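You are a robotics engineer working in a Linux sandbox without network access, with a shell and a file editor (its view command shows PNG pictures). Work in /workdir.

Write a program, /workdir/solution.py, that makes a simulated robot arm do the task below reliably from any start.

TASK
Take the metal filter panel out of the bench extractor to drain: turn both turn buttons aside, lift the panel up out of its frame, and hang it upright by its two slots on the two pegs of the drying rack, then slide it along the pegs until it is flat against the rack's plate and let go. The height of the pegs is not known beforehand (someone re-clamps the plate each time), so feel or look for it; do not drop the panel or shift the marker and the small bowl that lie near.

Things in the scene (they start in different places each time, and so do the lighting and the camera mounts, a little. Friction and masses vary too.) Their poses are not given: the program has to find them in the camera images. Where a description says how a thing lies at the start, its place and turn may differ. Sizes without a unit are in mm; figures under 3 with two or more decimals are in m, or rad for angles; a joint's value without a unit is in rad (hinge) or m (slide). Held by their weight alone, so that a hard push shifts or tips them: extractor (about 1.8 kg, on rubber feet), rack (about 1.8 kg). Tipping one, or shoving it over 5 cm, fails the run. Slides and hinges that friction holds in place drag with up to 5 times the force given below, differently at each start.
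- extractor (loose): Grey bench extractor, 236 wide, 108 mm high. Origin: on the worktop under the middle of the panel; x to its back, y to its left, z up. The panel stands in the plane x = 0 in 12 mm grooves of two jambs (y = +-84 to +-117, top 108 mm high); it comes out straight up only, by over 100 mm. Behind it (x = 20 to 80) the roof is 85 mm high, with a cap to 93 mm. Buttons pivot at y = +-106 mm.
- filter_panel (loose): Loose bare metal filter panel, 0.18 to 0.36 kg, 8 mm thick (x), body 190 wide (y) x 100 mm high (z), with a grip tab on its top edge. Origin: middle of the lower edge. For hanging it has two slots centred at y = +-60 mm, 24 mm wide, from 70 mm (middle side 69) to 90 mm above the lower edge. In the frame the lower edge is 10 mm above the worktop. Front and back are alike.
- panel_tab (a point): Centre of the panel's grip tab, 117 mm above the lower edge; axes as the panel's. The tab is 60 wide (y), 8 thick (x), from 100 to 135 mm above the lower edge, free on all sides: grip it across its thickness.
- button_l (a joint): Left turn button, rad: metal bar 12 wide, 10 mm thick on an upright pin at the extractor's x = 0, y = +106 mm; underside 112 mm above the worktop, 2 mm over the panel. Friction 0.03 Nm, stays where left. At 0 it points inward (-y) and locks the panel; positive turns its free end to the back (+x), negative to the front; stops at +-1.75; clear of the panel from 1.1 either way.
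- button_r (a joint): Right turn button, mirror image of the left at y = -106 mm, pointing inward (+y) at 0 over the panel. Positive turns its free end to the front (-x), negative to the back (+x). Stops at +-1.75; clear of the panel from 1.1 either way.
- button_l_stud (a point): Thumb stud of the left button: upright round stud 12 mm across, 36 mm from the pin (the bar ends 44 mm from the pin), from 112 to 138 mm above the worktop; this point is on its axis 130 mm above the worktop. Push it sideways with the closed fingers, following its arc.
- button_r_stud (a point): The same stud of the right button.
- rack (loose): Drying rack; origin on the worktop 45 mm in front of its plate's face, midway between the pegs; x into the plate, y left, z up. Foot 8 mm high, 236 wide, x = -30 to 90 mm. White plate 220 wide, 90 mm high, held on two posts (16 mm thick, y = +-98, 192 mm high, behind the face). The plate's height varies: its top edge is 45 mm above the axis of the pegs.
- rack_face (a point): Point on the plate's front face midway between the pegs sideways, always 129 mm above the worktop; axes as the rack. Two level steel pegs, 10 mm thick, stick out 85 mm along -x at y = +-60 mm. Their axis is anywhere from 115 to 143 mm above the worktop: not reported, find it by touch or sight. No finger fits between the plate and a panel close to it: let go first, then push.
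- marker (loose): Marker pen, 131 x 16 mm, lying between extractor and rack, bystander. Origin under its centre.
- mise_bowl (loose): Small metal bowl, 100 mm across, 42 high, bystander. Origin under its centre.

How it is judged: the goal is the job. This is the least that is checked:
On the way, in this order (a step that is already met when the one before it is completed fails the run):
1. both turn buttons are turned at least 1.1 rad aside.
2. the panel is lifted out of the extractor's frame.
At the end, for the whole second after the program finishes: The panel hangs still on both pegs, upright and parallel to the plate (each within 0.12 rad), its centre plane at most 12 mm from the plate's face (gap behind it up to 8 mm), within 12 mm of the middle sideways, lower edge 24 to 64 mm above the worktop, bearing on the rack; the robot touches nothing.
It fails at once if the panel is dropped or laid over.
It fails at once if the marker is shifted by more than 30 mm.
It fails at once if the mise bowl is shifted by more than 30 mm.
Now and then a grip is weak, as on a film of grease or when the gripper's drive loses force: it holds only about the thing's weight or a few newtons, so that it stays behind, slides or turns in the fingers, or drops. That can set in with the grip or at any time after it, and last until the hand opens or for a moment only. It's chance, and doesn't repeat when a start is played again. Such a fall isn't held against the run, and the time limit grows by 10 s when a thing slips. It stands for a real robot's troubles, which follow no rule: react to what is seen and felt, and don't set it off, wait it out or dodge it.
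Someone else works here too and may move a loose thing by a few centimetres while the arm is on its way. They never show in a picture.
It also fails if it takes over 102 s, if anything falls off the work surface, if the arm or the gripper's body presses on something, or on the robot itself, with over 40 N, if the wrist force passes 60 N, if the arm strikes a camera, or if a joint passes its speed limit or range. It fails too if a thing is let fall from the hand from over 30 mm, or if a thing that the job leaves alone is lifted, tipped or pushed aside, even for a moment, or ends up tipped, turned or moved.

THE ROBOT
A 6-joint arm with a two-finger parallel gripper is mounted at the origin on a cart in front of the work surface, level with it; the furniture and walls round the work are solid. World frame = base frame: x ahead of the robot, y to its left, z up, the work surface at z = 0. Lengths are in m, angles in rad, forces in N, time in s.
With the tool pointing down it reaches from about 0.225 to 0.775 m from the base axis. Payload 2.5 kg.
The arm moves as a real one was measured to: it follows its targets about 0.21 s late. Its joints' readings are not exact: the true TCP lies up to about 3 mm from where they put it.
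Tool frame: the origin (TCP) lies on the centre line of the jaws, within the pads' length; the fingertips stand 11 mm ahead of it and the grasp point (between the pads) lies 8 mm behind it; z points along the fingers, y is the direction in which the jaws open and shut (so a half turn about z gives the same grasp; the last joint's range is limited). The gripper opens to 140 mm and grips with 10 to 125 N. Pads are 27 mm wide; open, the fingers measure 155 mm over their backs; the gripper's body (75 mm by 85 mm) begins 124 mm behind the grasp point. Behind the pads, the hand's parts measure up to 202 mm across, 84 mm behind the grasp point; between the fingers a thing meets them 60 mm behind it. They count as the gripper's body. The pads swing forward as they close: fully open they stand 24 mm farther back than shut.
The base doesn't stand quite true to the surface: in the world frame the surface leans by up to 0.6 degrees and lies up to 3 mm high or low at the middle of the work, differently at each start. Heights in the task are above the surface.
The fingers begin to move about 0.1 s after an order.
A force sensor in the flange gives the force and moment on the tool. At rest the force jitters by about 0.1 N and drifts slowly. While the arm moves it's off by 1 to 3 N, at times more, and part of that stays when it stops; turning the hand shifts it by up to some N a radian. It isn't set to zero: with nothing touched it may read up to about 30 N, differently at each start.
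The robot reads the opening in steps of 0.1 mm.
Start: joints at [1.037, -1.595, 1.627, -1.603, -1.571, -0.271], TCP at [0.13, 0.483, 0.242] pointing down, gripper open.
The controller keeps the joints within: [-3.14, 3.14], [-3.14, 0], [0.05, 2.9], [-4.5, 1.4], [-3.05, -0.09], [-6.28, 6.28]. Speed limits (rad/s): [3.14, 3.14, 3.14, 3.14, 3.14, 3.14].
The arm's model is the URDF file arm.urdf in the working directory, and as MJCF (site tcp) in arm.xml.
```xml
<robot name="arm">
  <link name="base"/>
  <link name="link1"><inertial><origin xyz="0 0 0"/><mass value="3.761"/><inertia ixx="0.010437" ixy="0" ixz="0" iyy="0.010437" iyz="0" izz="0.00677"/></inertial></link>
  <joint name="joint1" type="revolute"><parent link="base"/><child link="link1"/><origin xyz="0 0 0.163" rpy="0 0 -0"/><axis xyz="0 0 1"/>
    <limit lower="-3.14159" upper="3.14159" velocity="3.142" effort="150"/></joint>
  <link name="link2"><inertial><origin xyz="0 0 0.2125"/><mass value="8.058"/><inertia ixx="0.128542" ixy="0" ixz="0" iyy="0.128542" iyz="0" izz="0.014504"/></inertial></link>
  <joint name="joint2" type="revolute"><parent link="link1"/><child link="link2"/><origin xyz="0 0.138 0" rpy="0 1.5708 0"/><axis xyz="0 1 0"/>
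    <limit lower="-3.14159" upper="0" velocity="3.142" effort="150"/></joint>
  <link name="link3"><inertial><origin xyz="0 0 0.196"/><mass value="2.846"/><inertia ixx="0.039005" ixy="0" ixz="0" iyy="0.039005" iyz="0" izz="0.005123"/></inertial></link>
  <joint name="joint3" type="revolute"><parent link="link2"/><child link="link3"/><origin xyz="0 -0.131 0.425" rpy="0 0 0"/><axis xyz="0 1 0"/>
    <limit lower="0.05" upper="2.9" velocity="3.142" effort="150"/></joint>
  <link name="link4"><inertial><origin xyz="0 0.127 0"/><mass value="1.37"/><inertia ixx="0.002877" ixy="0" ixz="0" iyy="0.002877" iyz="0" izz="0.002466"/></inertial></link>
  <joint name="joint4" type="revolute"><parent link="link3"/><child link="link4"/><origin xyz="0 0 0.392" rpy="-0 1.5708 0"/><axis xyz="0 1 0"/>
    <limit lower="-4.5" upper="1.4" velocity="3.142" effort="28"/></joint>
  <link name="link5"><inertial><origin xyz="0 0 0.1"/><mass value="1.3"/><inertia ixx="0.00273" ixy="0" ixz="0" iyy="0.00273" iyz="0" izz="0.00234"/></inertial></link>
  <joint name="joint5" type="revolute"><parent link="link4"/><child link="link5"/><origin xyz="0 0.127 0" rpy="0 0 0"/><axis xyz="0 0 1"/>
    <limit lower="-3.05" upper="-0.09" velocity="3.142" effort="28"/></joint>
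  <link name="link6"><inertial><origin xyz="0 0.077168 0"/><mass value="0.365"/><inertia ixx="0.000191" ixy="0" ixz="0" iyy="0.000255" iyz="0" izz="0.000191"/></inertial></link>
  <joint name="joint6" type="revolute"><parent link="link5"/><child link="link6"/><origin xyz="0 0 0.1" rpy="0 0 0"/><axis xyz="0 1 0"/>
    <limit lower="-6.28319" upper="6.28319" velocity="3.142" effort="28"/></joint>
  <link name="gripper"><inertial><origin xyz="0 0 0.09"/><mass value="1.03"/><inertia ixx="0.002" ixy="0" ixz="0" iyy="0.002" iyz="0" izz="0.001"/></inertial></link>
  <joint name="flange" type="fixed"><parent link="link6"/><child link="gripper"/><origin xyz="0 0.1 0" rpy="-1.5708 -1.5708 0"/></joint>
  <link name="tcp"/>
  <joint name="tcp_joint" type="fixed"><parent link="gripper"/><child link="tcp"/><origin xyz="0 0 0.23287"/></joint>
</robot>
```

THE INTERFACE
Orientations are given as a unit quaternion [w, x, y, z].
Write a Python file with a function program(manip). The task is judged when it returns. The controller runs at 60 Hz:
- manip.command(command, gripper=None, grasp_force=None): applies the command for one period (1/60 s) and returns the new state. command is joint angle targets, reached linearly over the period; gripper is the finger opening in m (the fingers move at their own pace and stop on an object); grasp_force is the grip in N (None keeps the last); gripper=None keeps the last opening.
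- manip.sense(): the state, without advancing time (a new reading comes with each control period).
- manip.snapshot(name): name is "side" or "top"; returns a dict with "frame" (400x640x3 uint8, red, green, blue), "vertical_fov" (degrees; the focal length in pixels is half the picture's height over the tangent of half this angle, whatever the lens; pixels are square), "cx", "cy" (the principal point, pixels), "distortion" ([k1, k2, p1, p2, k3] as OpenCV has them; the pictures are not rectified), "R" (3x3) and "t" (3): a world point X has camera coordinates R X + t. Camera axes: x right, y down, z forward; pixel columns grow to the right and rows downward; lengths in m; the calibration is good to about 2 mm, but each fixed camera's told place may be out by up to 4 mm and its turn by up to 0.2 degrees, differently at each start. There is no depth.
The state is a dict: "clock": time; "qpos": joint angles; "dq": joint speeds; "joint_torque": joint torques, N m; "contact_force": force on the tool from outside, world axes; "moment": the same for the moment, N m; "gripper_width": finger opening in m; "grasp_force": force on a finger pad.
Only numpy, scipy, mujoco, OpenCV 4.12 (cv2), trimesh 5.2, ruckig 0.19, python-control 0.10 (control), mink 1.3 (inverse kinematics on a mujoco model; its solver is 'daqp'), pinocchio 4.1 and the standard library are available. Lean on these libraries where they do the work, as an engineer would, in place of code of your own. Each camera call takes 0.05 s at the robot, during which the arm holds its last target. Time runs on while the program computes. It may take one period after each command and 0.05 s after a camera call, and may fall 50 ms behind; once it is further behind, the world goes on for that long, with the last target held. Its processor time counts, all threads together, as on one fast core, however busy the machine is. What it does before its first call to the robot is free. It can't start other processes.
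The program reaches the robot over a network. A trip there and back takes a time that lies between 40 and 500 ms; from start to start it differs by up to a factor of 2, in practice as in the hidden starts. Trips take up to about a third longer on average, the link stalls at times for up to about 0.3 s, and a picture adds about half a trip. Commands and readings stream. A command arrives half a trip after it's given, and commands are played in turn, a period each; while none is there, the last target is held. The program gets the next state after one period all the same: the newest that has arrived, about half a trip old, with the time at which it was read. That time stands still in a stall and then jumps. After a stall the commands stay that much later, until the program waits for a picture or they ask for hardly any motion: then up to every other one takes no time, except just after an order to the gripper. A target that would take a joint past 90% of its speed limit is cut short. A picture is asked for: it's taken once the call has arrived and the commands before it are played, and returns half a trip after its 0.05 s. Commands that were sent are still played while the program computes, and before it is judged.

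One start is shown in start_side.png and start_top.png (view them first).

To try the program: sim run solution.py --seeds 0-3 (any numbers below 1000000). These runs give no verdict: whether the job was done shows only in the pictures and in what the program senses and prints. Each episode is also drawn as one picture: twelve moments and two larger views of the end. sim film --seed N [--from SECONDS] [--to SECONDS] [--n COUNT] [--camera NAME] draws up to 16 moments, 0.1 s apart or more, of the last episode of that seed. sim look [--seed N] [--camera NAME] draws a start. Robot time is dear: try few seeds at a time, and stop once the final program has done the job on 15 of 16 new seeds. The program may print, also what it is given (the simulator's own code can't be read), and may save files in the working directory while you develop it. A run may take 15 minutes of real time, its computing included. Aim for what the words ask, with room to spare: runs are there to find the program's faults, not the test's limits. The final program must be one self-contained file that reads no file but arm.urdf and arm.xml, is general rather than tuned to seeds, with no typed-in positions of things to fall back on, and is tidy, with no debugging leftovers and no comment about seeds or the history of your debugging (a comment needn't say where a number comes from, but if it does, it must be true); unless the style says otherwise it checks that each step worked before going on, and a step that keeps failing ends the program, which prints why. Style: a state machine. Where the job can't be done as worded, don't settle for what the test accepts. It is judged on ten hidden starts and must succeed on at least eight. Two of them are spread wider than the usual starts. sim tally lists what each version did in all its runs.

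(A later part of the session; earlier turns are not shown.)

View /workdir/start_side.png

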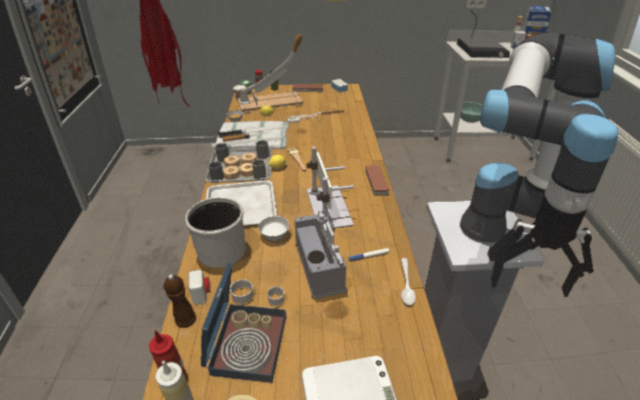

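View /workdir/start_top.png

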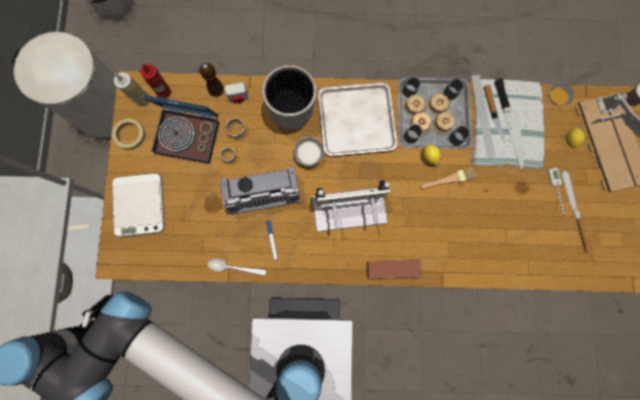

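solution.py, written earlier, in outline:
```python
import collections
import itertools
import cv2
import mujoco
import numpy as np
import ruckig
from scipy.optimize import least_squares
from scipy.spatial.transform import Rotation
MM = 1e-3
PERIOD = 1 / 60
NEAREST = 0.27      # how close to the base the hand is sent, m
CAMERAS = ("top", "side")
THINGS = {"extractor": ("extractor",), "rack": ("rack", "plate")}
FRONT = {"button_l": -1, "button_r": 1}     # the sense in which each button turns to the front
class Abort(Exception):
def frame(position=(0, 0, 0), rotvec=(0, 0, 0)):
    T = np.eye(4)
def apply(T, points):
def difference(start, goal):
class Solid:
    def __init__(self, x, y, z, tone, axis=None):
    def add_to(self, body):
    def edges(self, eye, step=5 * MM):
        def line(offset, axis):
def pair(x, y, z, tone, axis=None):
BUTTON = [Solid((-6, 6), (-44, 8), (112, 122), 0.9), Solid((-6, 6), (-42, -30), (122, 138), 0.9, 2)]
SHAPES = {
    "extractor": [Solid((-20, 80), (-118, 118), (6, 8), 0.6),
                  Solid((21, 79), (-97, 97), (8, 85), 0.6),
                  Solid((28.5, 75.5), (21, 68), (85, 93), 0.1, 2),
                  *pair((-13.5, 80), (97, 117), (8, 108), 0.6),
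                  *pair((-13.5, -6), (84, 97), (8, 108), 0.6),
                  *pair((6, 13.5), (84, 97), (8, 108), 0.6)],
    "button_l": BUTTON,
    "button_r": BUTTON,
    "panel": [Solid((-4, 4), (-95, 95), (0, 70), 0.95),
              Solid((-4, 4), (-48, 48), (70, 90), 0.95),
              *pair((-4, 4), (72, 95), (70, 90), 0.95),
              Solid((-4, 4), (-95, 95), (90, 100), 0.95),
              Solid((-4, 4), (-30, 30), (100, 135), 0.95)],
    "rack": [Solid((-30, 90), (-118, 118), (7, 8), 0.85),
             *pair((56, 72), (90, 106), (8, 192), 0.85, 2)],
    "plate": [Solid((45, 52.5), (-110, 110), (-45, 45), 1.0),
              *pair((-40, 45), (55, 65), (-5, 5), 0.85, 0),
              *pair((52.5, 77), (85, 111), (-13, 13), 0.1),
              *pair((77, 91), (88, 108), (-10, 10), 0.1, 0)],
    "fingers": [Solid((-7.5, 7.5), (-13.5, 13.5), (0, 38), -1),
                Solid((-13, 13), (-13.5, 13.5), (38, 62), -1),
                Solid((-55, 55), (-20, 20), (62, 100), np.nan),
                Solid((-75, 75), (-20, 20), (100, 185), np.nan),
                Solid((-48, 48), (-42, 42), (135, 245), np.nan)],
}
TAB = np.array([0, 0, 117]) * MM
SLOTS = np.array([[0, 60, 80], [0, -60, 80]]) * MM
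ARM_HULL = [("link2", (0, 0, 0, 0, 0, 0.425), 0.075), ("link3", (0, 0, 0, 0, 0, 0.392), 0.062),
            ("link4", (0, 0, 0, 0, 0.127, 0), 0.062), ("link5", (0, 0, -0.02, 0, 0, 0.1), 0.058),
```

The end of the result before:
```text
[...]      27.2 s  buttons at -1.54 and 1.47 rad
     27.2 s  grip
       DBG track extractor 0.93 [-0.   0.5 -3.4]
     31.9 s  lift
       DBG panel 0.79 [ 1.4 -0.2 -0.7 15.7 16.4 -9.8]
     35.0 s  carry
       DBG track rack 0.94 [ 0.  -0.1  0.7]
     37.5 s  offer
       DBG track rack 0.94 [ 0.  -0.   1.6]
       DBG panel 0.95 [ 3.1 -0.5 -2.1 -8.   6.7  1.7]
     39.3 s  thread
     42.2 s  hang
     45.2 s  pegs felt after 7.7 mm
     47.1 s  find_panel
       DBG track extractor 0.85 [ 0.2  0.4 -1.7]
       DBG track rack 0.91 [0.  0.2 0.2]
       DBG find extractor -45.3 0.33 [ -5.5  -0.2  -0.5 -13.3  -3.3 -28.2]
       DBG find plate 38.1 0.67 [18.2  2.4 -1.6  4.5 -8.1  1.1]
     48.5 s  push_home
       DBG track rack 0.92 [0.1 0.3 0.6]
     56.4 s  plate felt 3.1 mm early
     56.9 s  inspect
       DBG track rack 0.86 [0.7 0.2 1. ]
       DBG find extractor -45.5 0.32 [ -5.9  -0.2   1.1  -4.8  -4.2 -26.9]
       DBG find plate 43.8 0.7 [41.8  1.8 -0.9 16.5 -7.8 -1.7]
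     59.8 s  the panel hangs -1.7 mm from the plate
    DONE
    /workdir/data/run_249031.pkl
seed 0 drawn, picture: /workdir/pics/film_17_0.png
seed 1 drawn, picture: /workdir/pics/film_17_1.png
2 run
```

View /workdir/pics/film_17_0.png

```bash
cd /workdir; cat > show.py <<'E'
import sys,pickle
from solution import *
def load(d,k):
    n0,n1,tag,st,seat,hand,q=d['extra']['looks'][k]
    sc=Scene(); sc.known=set(SHAPES); sc.state={a:b.copy() for a,b in st.items()}; sc.seat=seat; sc.show_robot(q,hand)
    ps=[]
    for n,sh,_,_ in d['shots'][n0:n1]:
        p=Picture(n,sh); p.rgb=sh['frame']; ps.append(p)
    return sc,ps,tag
def draw(sc,p,names,cen,tag,z=4,w=48):
    c=(sc.project(cen,p,np.array([[0.0,0,0.07]]))[0].astype(int)-w).clip(0)
    im=cv2.resize(cv2.copyMakeBorder(p.rgb,0,100,0,100,0)[c[1]:c[1]+2*w,c[0]:c[0]+2*w,::-1],None,fx=z,fy=z,interpolation=cv2.INTER_CUBIC)
    for n in names:
        P,N=sc.outline(n,p)
        if not len(P): continue
        px=sc.project(n,p,P); o,f=p.find_edges(px,N,1.0)
        for u,ff in zip(px,f): cv2.circle(im,tuple(((u-c+.5)*z).astype(int).tolist()),0,(0,255,0) if ff else (0,0,255),-1)
    cv2.putText(im,tag,(3,14),0,.5,(255,0,0),1)
    return im
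def grid(ims,n=5):
    while len(ims)%n: ims.append(ims[0]*0)
    cv2.imwrite('a.png',np.vstack([np.hstack(ims[i:i+n]) for i in range(0,len(ims),n)]))
if __name__=='__main__':
    ims=[]
    for s in sys.argv[1].split(','):
        d=pickle.load(open(f'data/r{s}.pkl','rb'))
        for k in range(1,len(d['extra']['looks'])):
            sc,ps,tag=load(d,k)
            if not any(t in tag for t in sys.argv[2:]): continue
            if tag=='inspect': sc.seat_panel('plate',frame((.041,0,-.085)))
            ims+=[draw(sc,p,['panel'],'panel',s+' '+tag) for p in ps]
    grid(ims)
E
cat > plot.py <<'E'
import sys,pickle
from solution import *
np.set_printoptions(precision=1,suppress=True,linewidth=200,sign=' ')
d=pickle.load(open(f'data/r{sys.argv[1]}.pkl','rb')); a=Arm(); a.offset=d['extra']['offset']
sc=Scene(); sc.state=d['extra']['looks'][-1][3]; F=np.linalg.inv(sc.pose(sys.argv[4]))
L=[l for l in d['log'] if float(sys.argv[2])<=l[1]['clock']<=float(sys.argv[3])]
f0,m0=L[0][1]['contact_force'],L[0][1]['moment']
for q,s in L[::int(sys.argv[5])]:
    print('%.2f'%s['clock'],(F@a.forward(s['qpos']))[:3,3]*1e3,F[:3,:3]@(s['contact_force']-f0),F[:3,:3]@(s['moment']-m0)/.24,round(s['gripper_width']*1e3,1),round(s['grasp_force']))
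E
python3 show.py 0,1 check lift offer inspect; python3 plot.py 0 13.2 16.5 extractor 8; python3 plot.py 0 58.5 64 plate 10;python3 plot.py 1 52.5 57 plate 8
```

View /workdir/a.png

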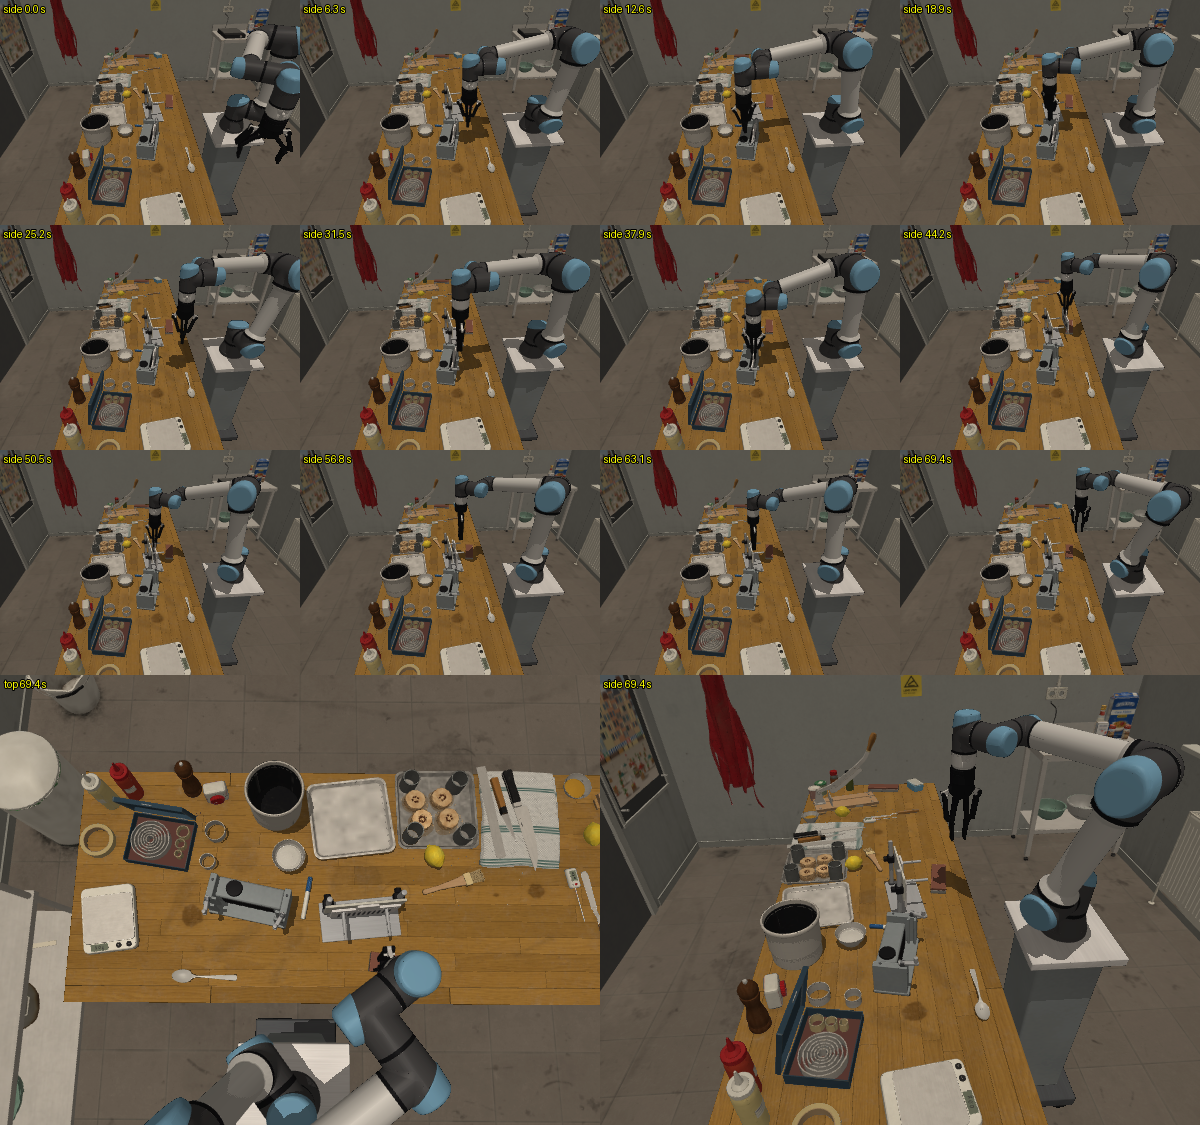

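```text
13.43 [  33.5   87.1  165. ] [ 0.  0.  0.] [ 0.  0.  0.] 0.0 0
13.57 [  33.5   87.1  165. ] [-0.  -0.1 -0.2] [ 0.1 -0.   0. ] 0.0 0
13.69 [  33.5   87.2  164.9] [ 0.3  0.3  0.2] [ 0. -0. -0.] 0.0 0
13.83 [  33.6   87.2  162.5] [-0.4 -0.4  0.4] [ 0.1 -0.  -0. ] 0.0 0
13.97 [  33.6   87.2  155.5] [-1.   0.3  1.4] [ 0.2  0.1 -0.1] 0.0 0
14.10 [  33.6   87.2  145.9] [-0.4  0.8  1.4] [ 0.1  0.  -0. ] 0.0 0
14.23 [  33.5   87.2  136.1] [-0.4  0.4 -0.3] [ 0.1  0.1 -0. ] 0.0 0
14.37 [  33.5   87.1  130.1] [-0.   0.4 -0.2] [ 0.1  0.  -0. ] 0.0 0
14.49 [  33.3   86.8  127.9] [ 0.4  0.8  0.1] [ 0.1 -0.1  0. ] 0.0 0
14.63 [  32.1   84.9  127.2] [ 1.   0.6 -0.7] [ 0.2 -0.2 -0.1] 0.0 0
14.77 [  29.5   81.6  127.1] [ 1.8  2.5  1.1] [ 0.3 -0.3 -0.1] 0.0 0
14.90 [  25.9   77.9  127. ] [ 2.1  1.6 -1. ] [ 0.2 -0.5 -0.1] 0.0 0
15.03 [  21.6   74.5  127. ] [ 4.1  2.2 -0.3] [ 0.1 -0.6 -0.1] 0.0 0
15.17 [  16.8   71.8  127. ] [ 4.3  4.1 -0.1] [ 0.1 -0.8 -0.1] 0.0 0
15.30 [  11.6   69.7  127. ] [ 6.5  3.  -0.8] [ 0.1 -1.  -0.2] 0.0 0
15.43 [   6.1   68.4  127. ] [ 9.1  3.  -0.5] [-0.1 -1.2 -0.1] 0.0 0
15.57 [   1.    67.8  127.1] [14.8  2.1 -2.1] [-0.4 -7.  -0.1] -0.0 2
15.70 [ -4.5  68.1 127.1] [15.4  2.1 -1.7] [-0.8 -7.2 -0.1] -0.0 2
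15.83 [ -9.8  69.2 127.1] [17.1  2.2 -2.4] [-0.6 -7.6 -0.2] -0.0 2
15.97 [-13.   69.8 128.4] [16.5  0.3 -5.2] [-2.8 -6.6 -0.2] -0.0 2
16.10 [-14.1  69.9 137. ] [15.9 -0.7 -3.9] [-3.2 -4.6 -0.1] -0.0 1
16.23 [-14.3  70.6 151.8] [13.2  1.  -0.6] [-0.5 -1.6 -0.2] -0.0 0
16.37 [-14.4  70.7 161.5] [ 13.1   0.1   0. ] [-0.5 -1.5 -0.2] -0.0 0
16.50 [-14.   68.7 165.1] [13.1  2.5 -0.4] [ 0.1 -1.5 -0.2] -0.0 0
58.50 [-18.6  -0.1  19.3] [ 0.  0.  0.] [ 0.  0.  0.] 36.0 0
58.67 [-18.8  -0.    4.9] [ 0.7  0.7 -0.6] [-0. -0.  0.] 36.0 0
58.83 [-18.8   0.   -1.2] [ 1.1  1.  -0.5] [ 0.1  0.  -0. ] 36.0 0
59.00 [-18.8  -0.   -2.6] [ 0.3  0.8 -0.3] [-0.   0.1 -0. ] 36.0 0
59.17 [-18.8   0.   -2.9] [ 0.6  0.5 -0.4] [ 0.  0. -0.] 36.0 0
59.33 [-18.6  -0.   -3. ] [ 0.2  0.6 -0.5] [ 0.   0.1 -0.1] 36.0 0
59.50 [-16.8  -0.   -3. ] [ 0.1  0.  -0.1] [ 0.  0.  0.] 36.0 0
59.66 [-14.1  -0.   -3. ] [ 0.4  1.2 -0.4] [ 0.   0.1 -0.1] 36.0 0
59.83 [-10.7   0.   -3. ] [ 0.1  0.1 -0.4] [ 0.   0.1  0. ] 36.0 0
60.00 [-7.4 -0.  -3. ] [ 0.7  0.2 -0.9] [-0. -0. -0.] 36.0 0
60.17 [-4. -0. -3.] [ 1.   0.1 -0.9] [-0.  0. -0.] 36.0 0
60.33 [-0.7 -0.  -3. ] [ 0.8  0.4 -0.2] [ 0.1  0.5 -0. ] 36.0 0
60.50 [ 2.6  0.  -3. ] [-0.4  0.8 -0.6] [-0.   0.8  0. ] 36.0 0
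60.67 [ 5.9 -0.  -3. ] [-0.2  0.5 -0.4] [-0.1  0.9 -0. ] 36.0 0
60.83 [ 9.1 -0.  -3. ] [ 0.2  0.1  0.1] [-0.   0.8 -0. ] 36.0 0
61.00 [12.4 -0.  -3. ] [ 0.2 -0.3  0.2] [-0.1  0.8 -0. ] 36.0 0
61.17 [15.7 -0.1 -3. ] [-0.6  0.4  0.1] [-0.1  0.8 -0. ] 36.0 0
61.33 [17.8 -0.  -3. ] [ 0.1  0.5  0.6] [ 0.   0.8 -0. ] 36.0 0
61.49 [18.3 -0.  -3. ] [-0.5  0.4  0.6] [-0.1  0.9 -0. ] 36.0 0
61.67 [18.4 -0.  -3. ] [-0.4  0.6  0.2] [ 0.   0.9 -0. ] 36.0 0
61.83 [18.7 -0.  -3. ] [-0.2  0.9 -0.2] [ 0.   0.9 -0. ] 36.0 0
62.00 [19.2 -0.  -3. ] [ 0.  1.  0.] [ 0.   0.9 -0. ] 36.0 0
62.17 [19.8 -0.  -3. ] [-0.1  0.7  0.3] [-0.   0.9 -0. ] 36.0 0
62.33 [20.4 -0.1 -3. ] [-0.8  0.9  0.3] [-0.  1. -0.] 36.0 0
62.50 [21.1 -0.  -3. ] [-0.3  0.6  0.5] [-0.1  0.9 -0. ] 36.0 0
62.67 [21.8 -0.  -3. ] [-0.7  0.6  0.4] [-0.   1.  -0.1] 36.0 0
62.83 [22.4 -0.  -3. ] [-0.6  0.5  0.1] [ 0.   0.9 -0. ] 36.0 0
63.00 [23.1 -0.  -3. ] [-0.8  0.9  0.3] [-0.1  1.  -0.1] 36.0 0
63.17 [23.7 -0.  -3. ] [-1.2  0.8  1.2] [ 0.1  2.   0.1] 36.0 1
63.33 [24. -0. -3.] [-4.7  0.7  2.3] [ 0.6  6.2  0.1] 36.0 2
63.50 [24.7 -0.1 -3. ] [-4.6  0.8  2.4] [ 0.4  6.  -0.1] 36.0 2
63.66 [24.5 -0.1 -3. ] [ 0.2  0.3 -0.4] [-0.1  0.2 -0.1] 36.0 0
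63.83 [23.6 -0.1 -3. ] [ 0.6  0.8 -0.7] [-0. -0. -0.] 36.0 0
64.00 [19.7 -0.  -3. ] [ 0.3  0.2 -0.3] [-0.  -0.1  0.1] 36.0 0
52.51 [-10.2   0.1  39.9] [ 0.  0.  0.] [ 0.  0.  0.] 36.0 0
52.65 [-10.2   0.1  25.9] [ 0.9 -1.7  0.1] [-0. -0.  0.] 36.0 0
52.77 [-10.3   0.   13.6] [ 1.   0.3 -1.4] [-0.   0.1  0. ] 36.0 0
52.91 [-10.4   0.    3.4] [ 1.   0.5 -0.9] [-0.  0. -0.] 36.0 0
53.04 [-10.4  -0.   -1. ] [ 0.9  0.2 -0.7] [ 0.   0.1  0. ] 36.0 0
53.17 [-10.4  -0.   -2.4] [ 1.2 -0.1 -0.4] [ 0.  0.  0.] 36.0 0
53.31 [-10.4  -0.   -2.8] [ 1.2  0.2 -0.3] [-0.   0.1  0.1] 36.0 0
53.44 [-10.4  -0.   -3. ] [ 0.8  0.  -0.4] [ 0.   0.1 -0. ] 36.0 0
53.58 [-9.9 -0.  -3. ] [ 0.7 -0.  -0.4] [ 0.   0.1 -0.1] 36.0 0
53.72 [-8.3  0.  -3. ] [ 0.9  0.1 -0.6] [-0.   0.   0.1] 36.0 0
53.84 [-6.1  0.  -3. ] [ 0.7 -0.7 -1. ] [-0.   0.   0.1] 36.0 0
53.98 [-3.4  0.  -3. ] [ 1.1  0.1 -0.6] [-0. -0.  0.] 36.0 0
54.10 [-1.2  0.  -3. ] [-0.2 -1.1 -1.3] [ 0.   1.1 -0.1] 36.0 0
54.24 [ 1.6  0.  -3. ] [-0.6  0.4 -0.5] [-0.  1. -0.] 36.0 0
54.38 [ 4.3  0.  -3. ] [ 0.1 -0.3 -0.6] [-0.   1.1 -0. ] 36.0 0
54.51 [ 6.9  0.  -3. ] [-0.1 -0.  -0.2] [-0.   1.1 -0.1] 36.0 0
54.64 [ 9.6  0.  -3. ] [ 0.1 -0.6 -0.9] [-0.1  1.1 -0. ] 36.0 0
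54.77 [12.3  0.  -3. ] [ 0.4 -0.1 -0.7] [-0.   1.1 -0. ] 36.0 0
54.91 [14.9  0.  -3. ] [ 0.2 -0.3 -0.4] [ 0.   1.1 -0. ] 36.0 0
55.04 [17.1  0.  -3. ] [ 0.1  0.2 -0.3] [-0.   1.  -0.1] 36.0 0
55.17 [18.  0. -3.] [-0.1  0.  -0.3] [-0.   1.1 -0. ] 36.0 0
55.32 [18.3  0.1 -3. ] [-0.1  0.2 -0.2] [-0.   1.1 -0. ] 36.0 0
55.44 [18.4  0.  -3. ] [-0.3  0.2 -0. ] [-0.1  1.1 -0.1] 36.0 0
55.58 [18.6  0.  -3. ] [ 0.   0.5 -0.3] [-0.   1.2 -0. ] 36.0 0
55.71 [19.  0. -3.] [ 0.2  0.3 -0.4] [-0.1  1.2 -0.1] 36.0 0
55.84 [19.4  0.  -3. ] [-0.1  0.2 -0.3] [-0.   1.2 -0. ] 36.0 0
55.98 [19.9  0.  -3. ] [ 0.1  0.3 -0.5] [-0.   1.1 -0.1] 36.0 0
56.11 [20.3  0.  -3. ] [-2.3 -0.3  1.3] [-0.5  4.5 -0.2] 36.0 2
56.24 [20.5  0.1 -3. ] [-4.4 -0.7  2.3] [-0.9  7.2 -0.2] 36.0 3
56.38 [21.1  0.1 -3. ] [-4.6 -0.2  2.1] [-0.6  7.2 -0.2] 36.0 3
56.51 [21.   0.2 -3. ] [-1.9  0.2  0.6] [ 0.1  3.7 -0.1] 36.0 1
56.64 [20.8  0.1 -3. ] [ 0.8 -0.1 -1.1] [-0.  -0.1  0. ] 36.0 0
56.77 [19.7  0.  -3. ] [ 1.6 -0.  -0.7] [-0.  -0.1  0. ] 36.0 0
56.90 [16.6 -0.  -3.1] [ 1.5  0.   0.1] [ 0.  -0.1  0. ] 36.0 0
```

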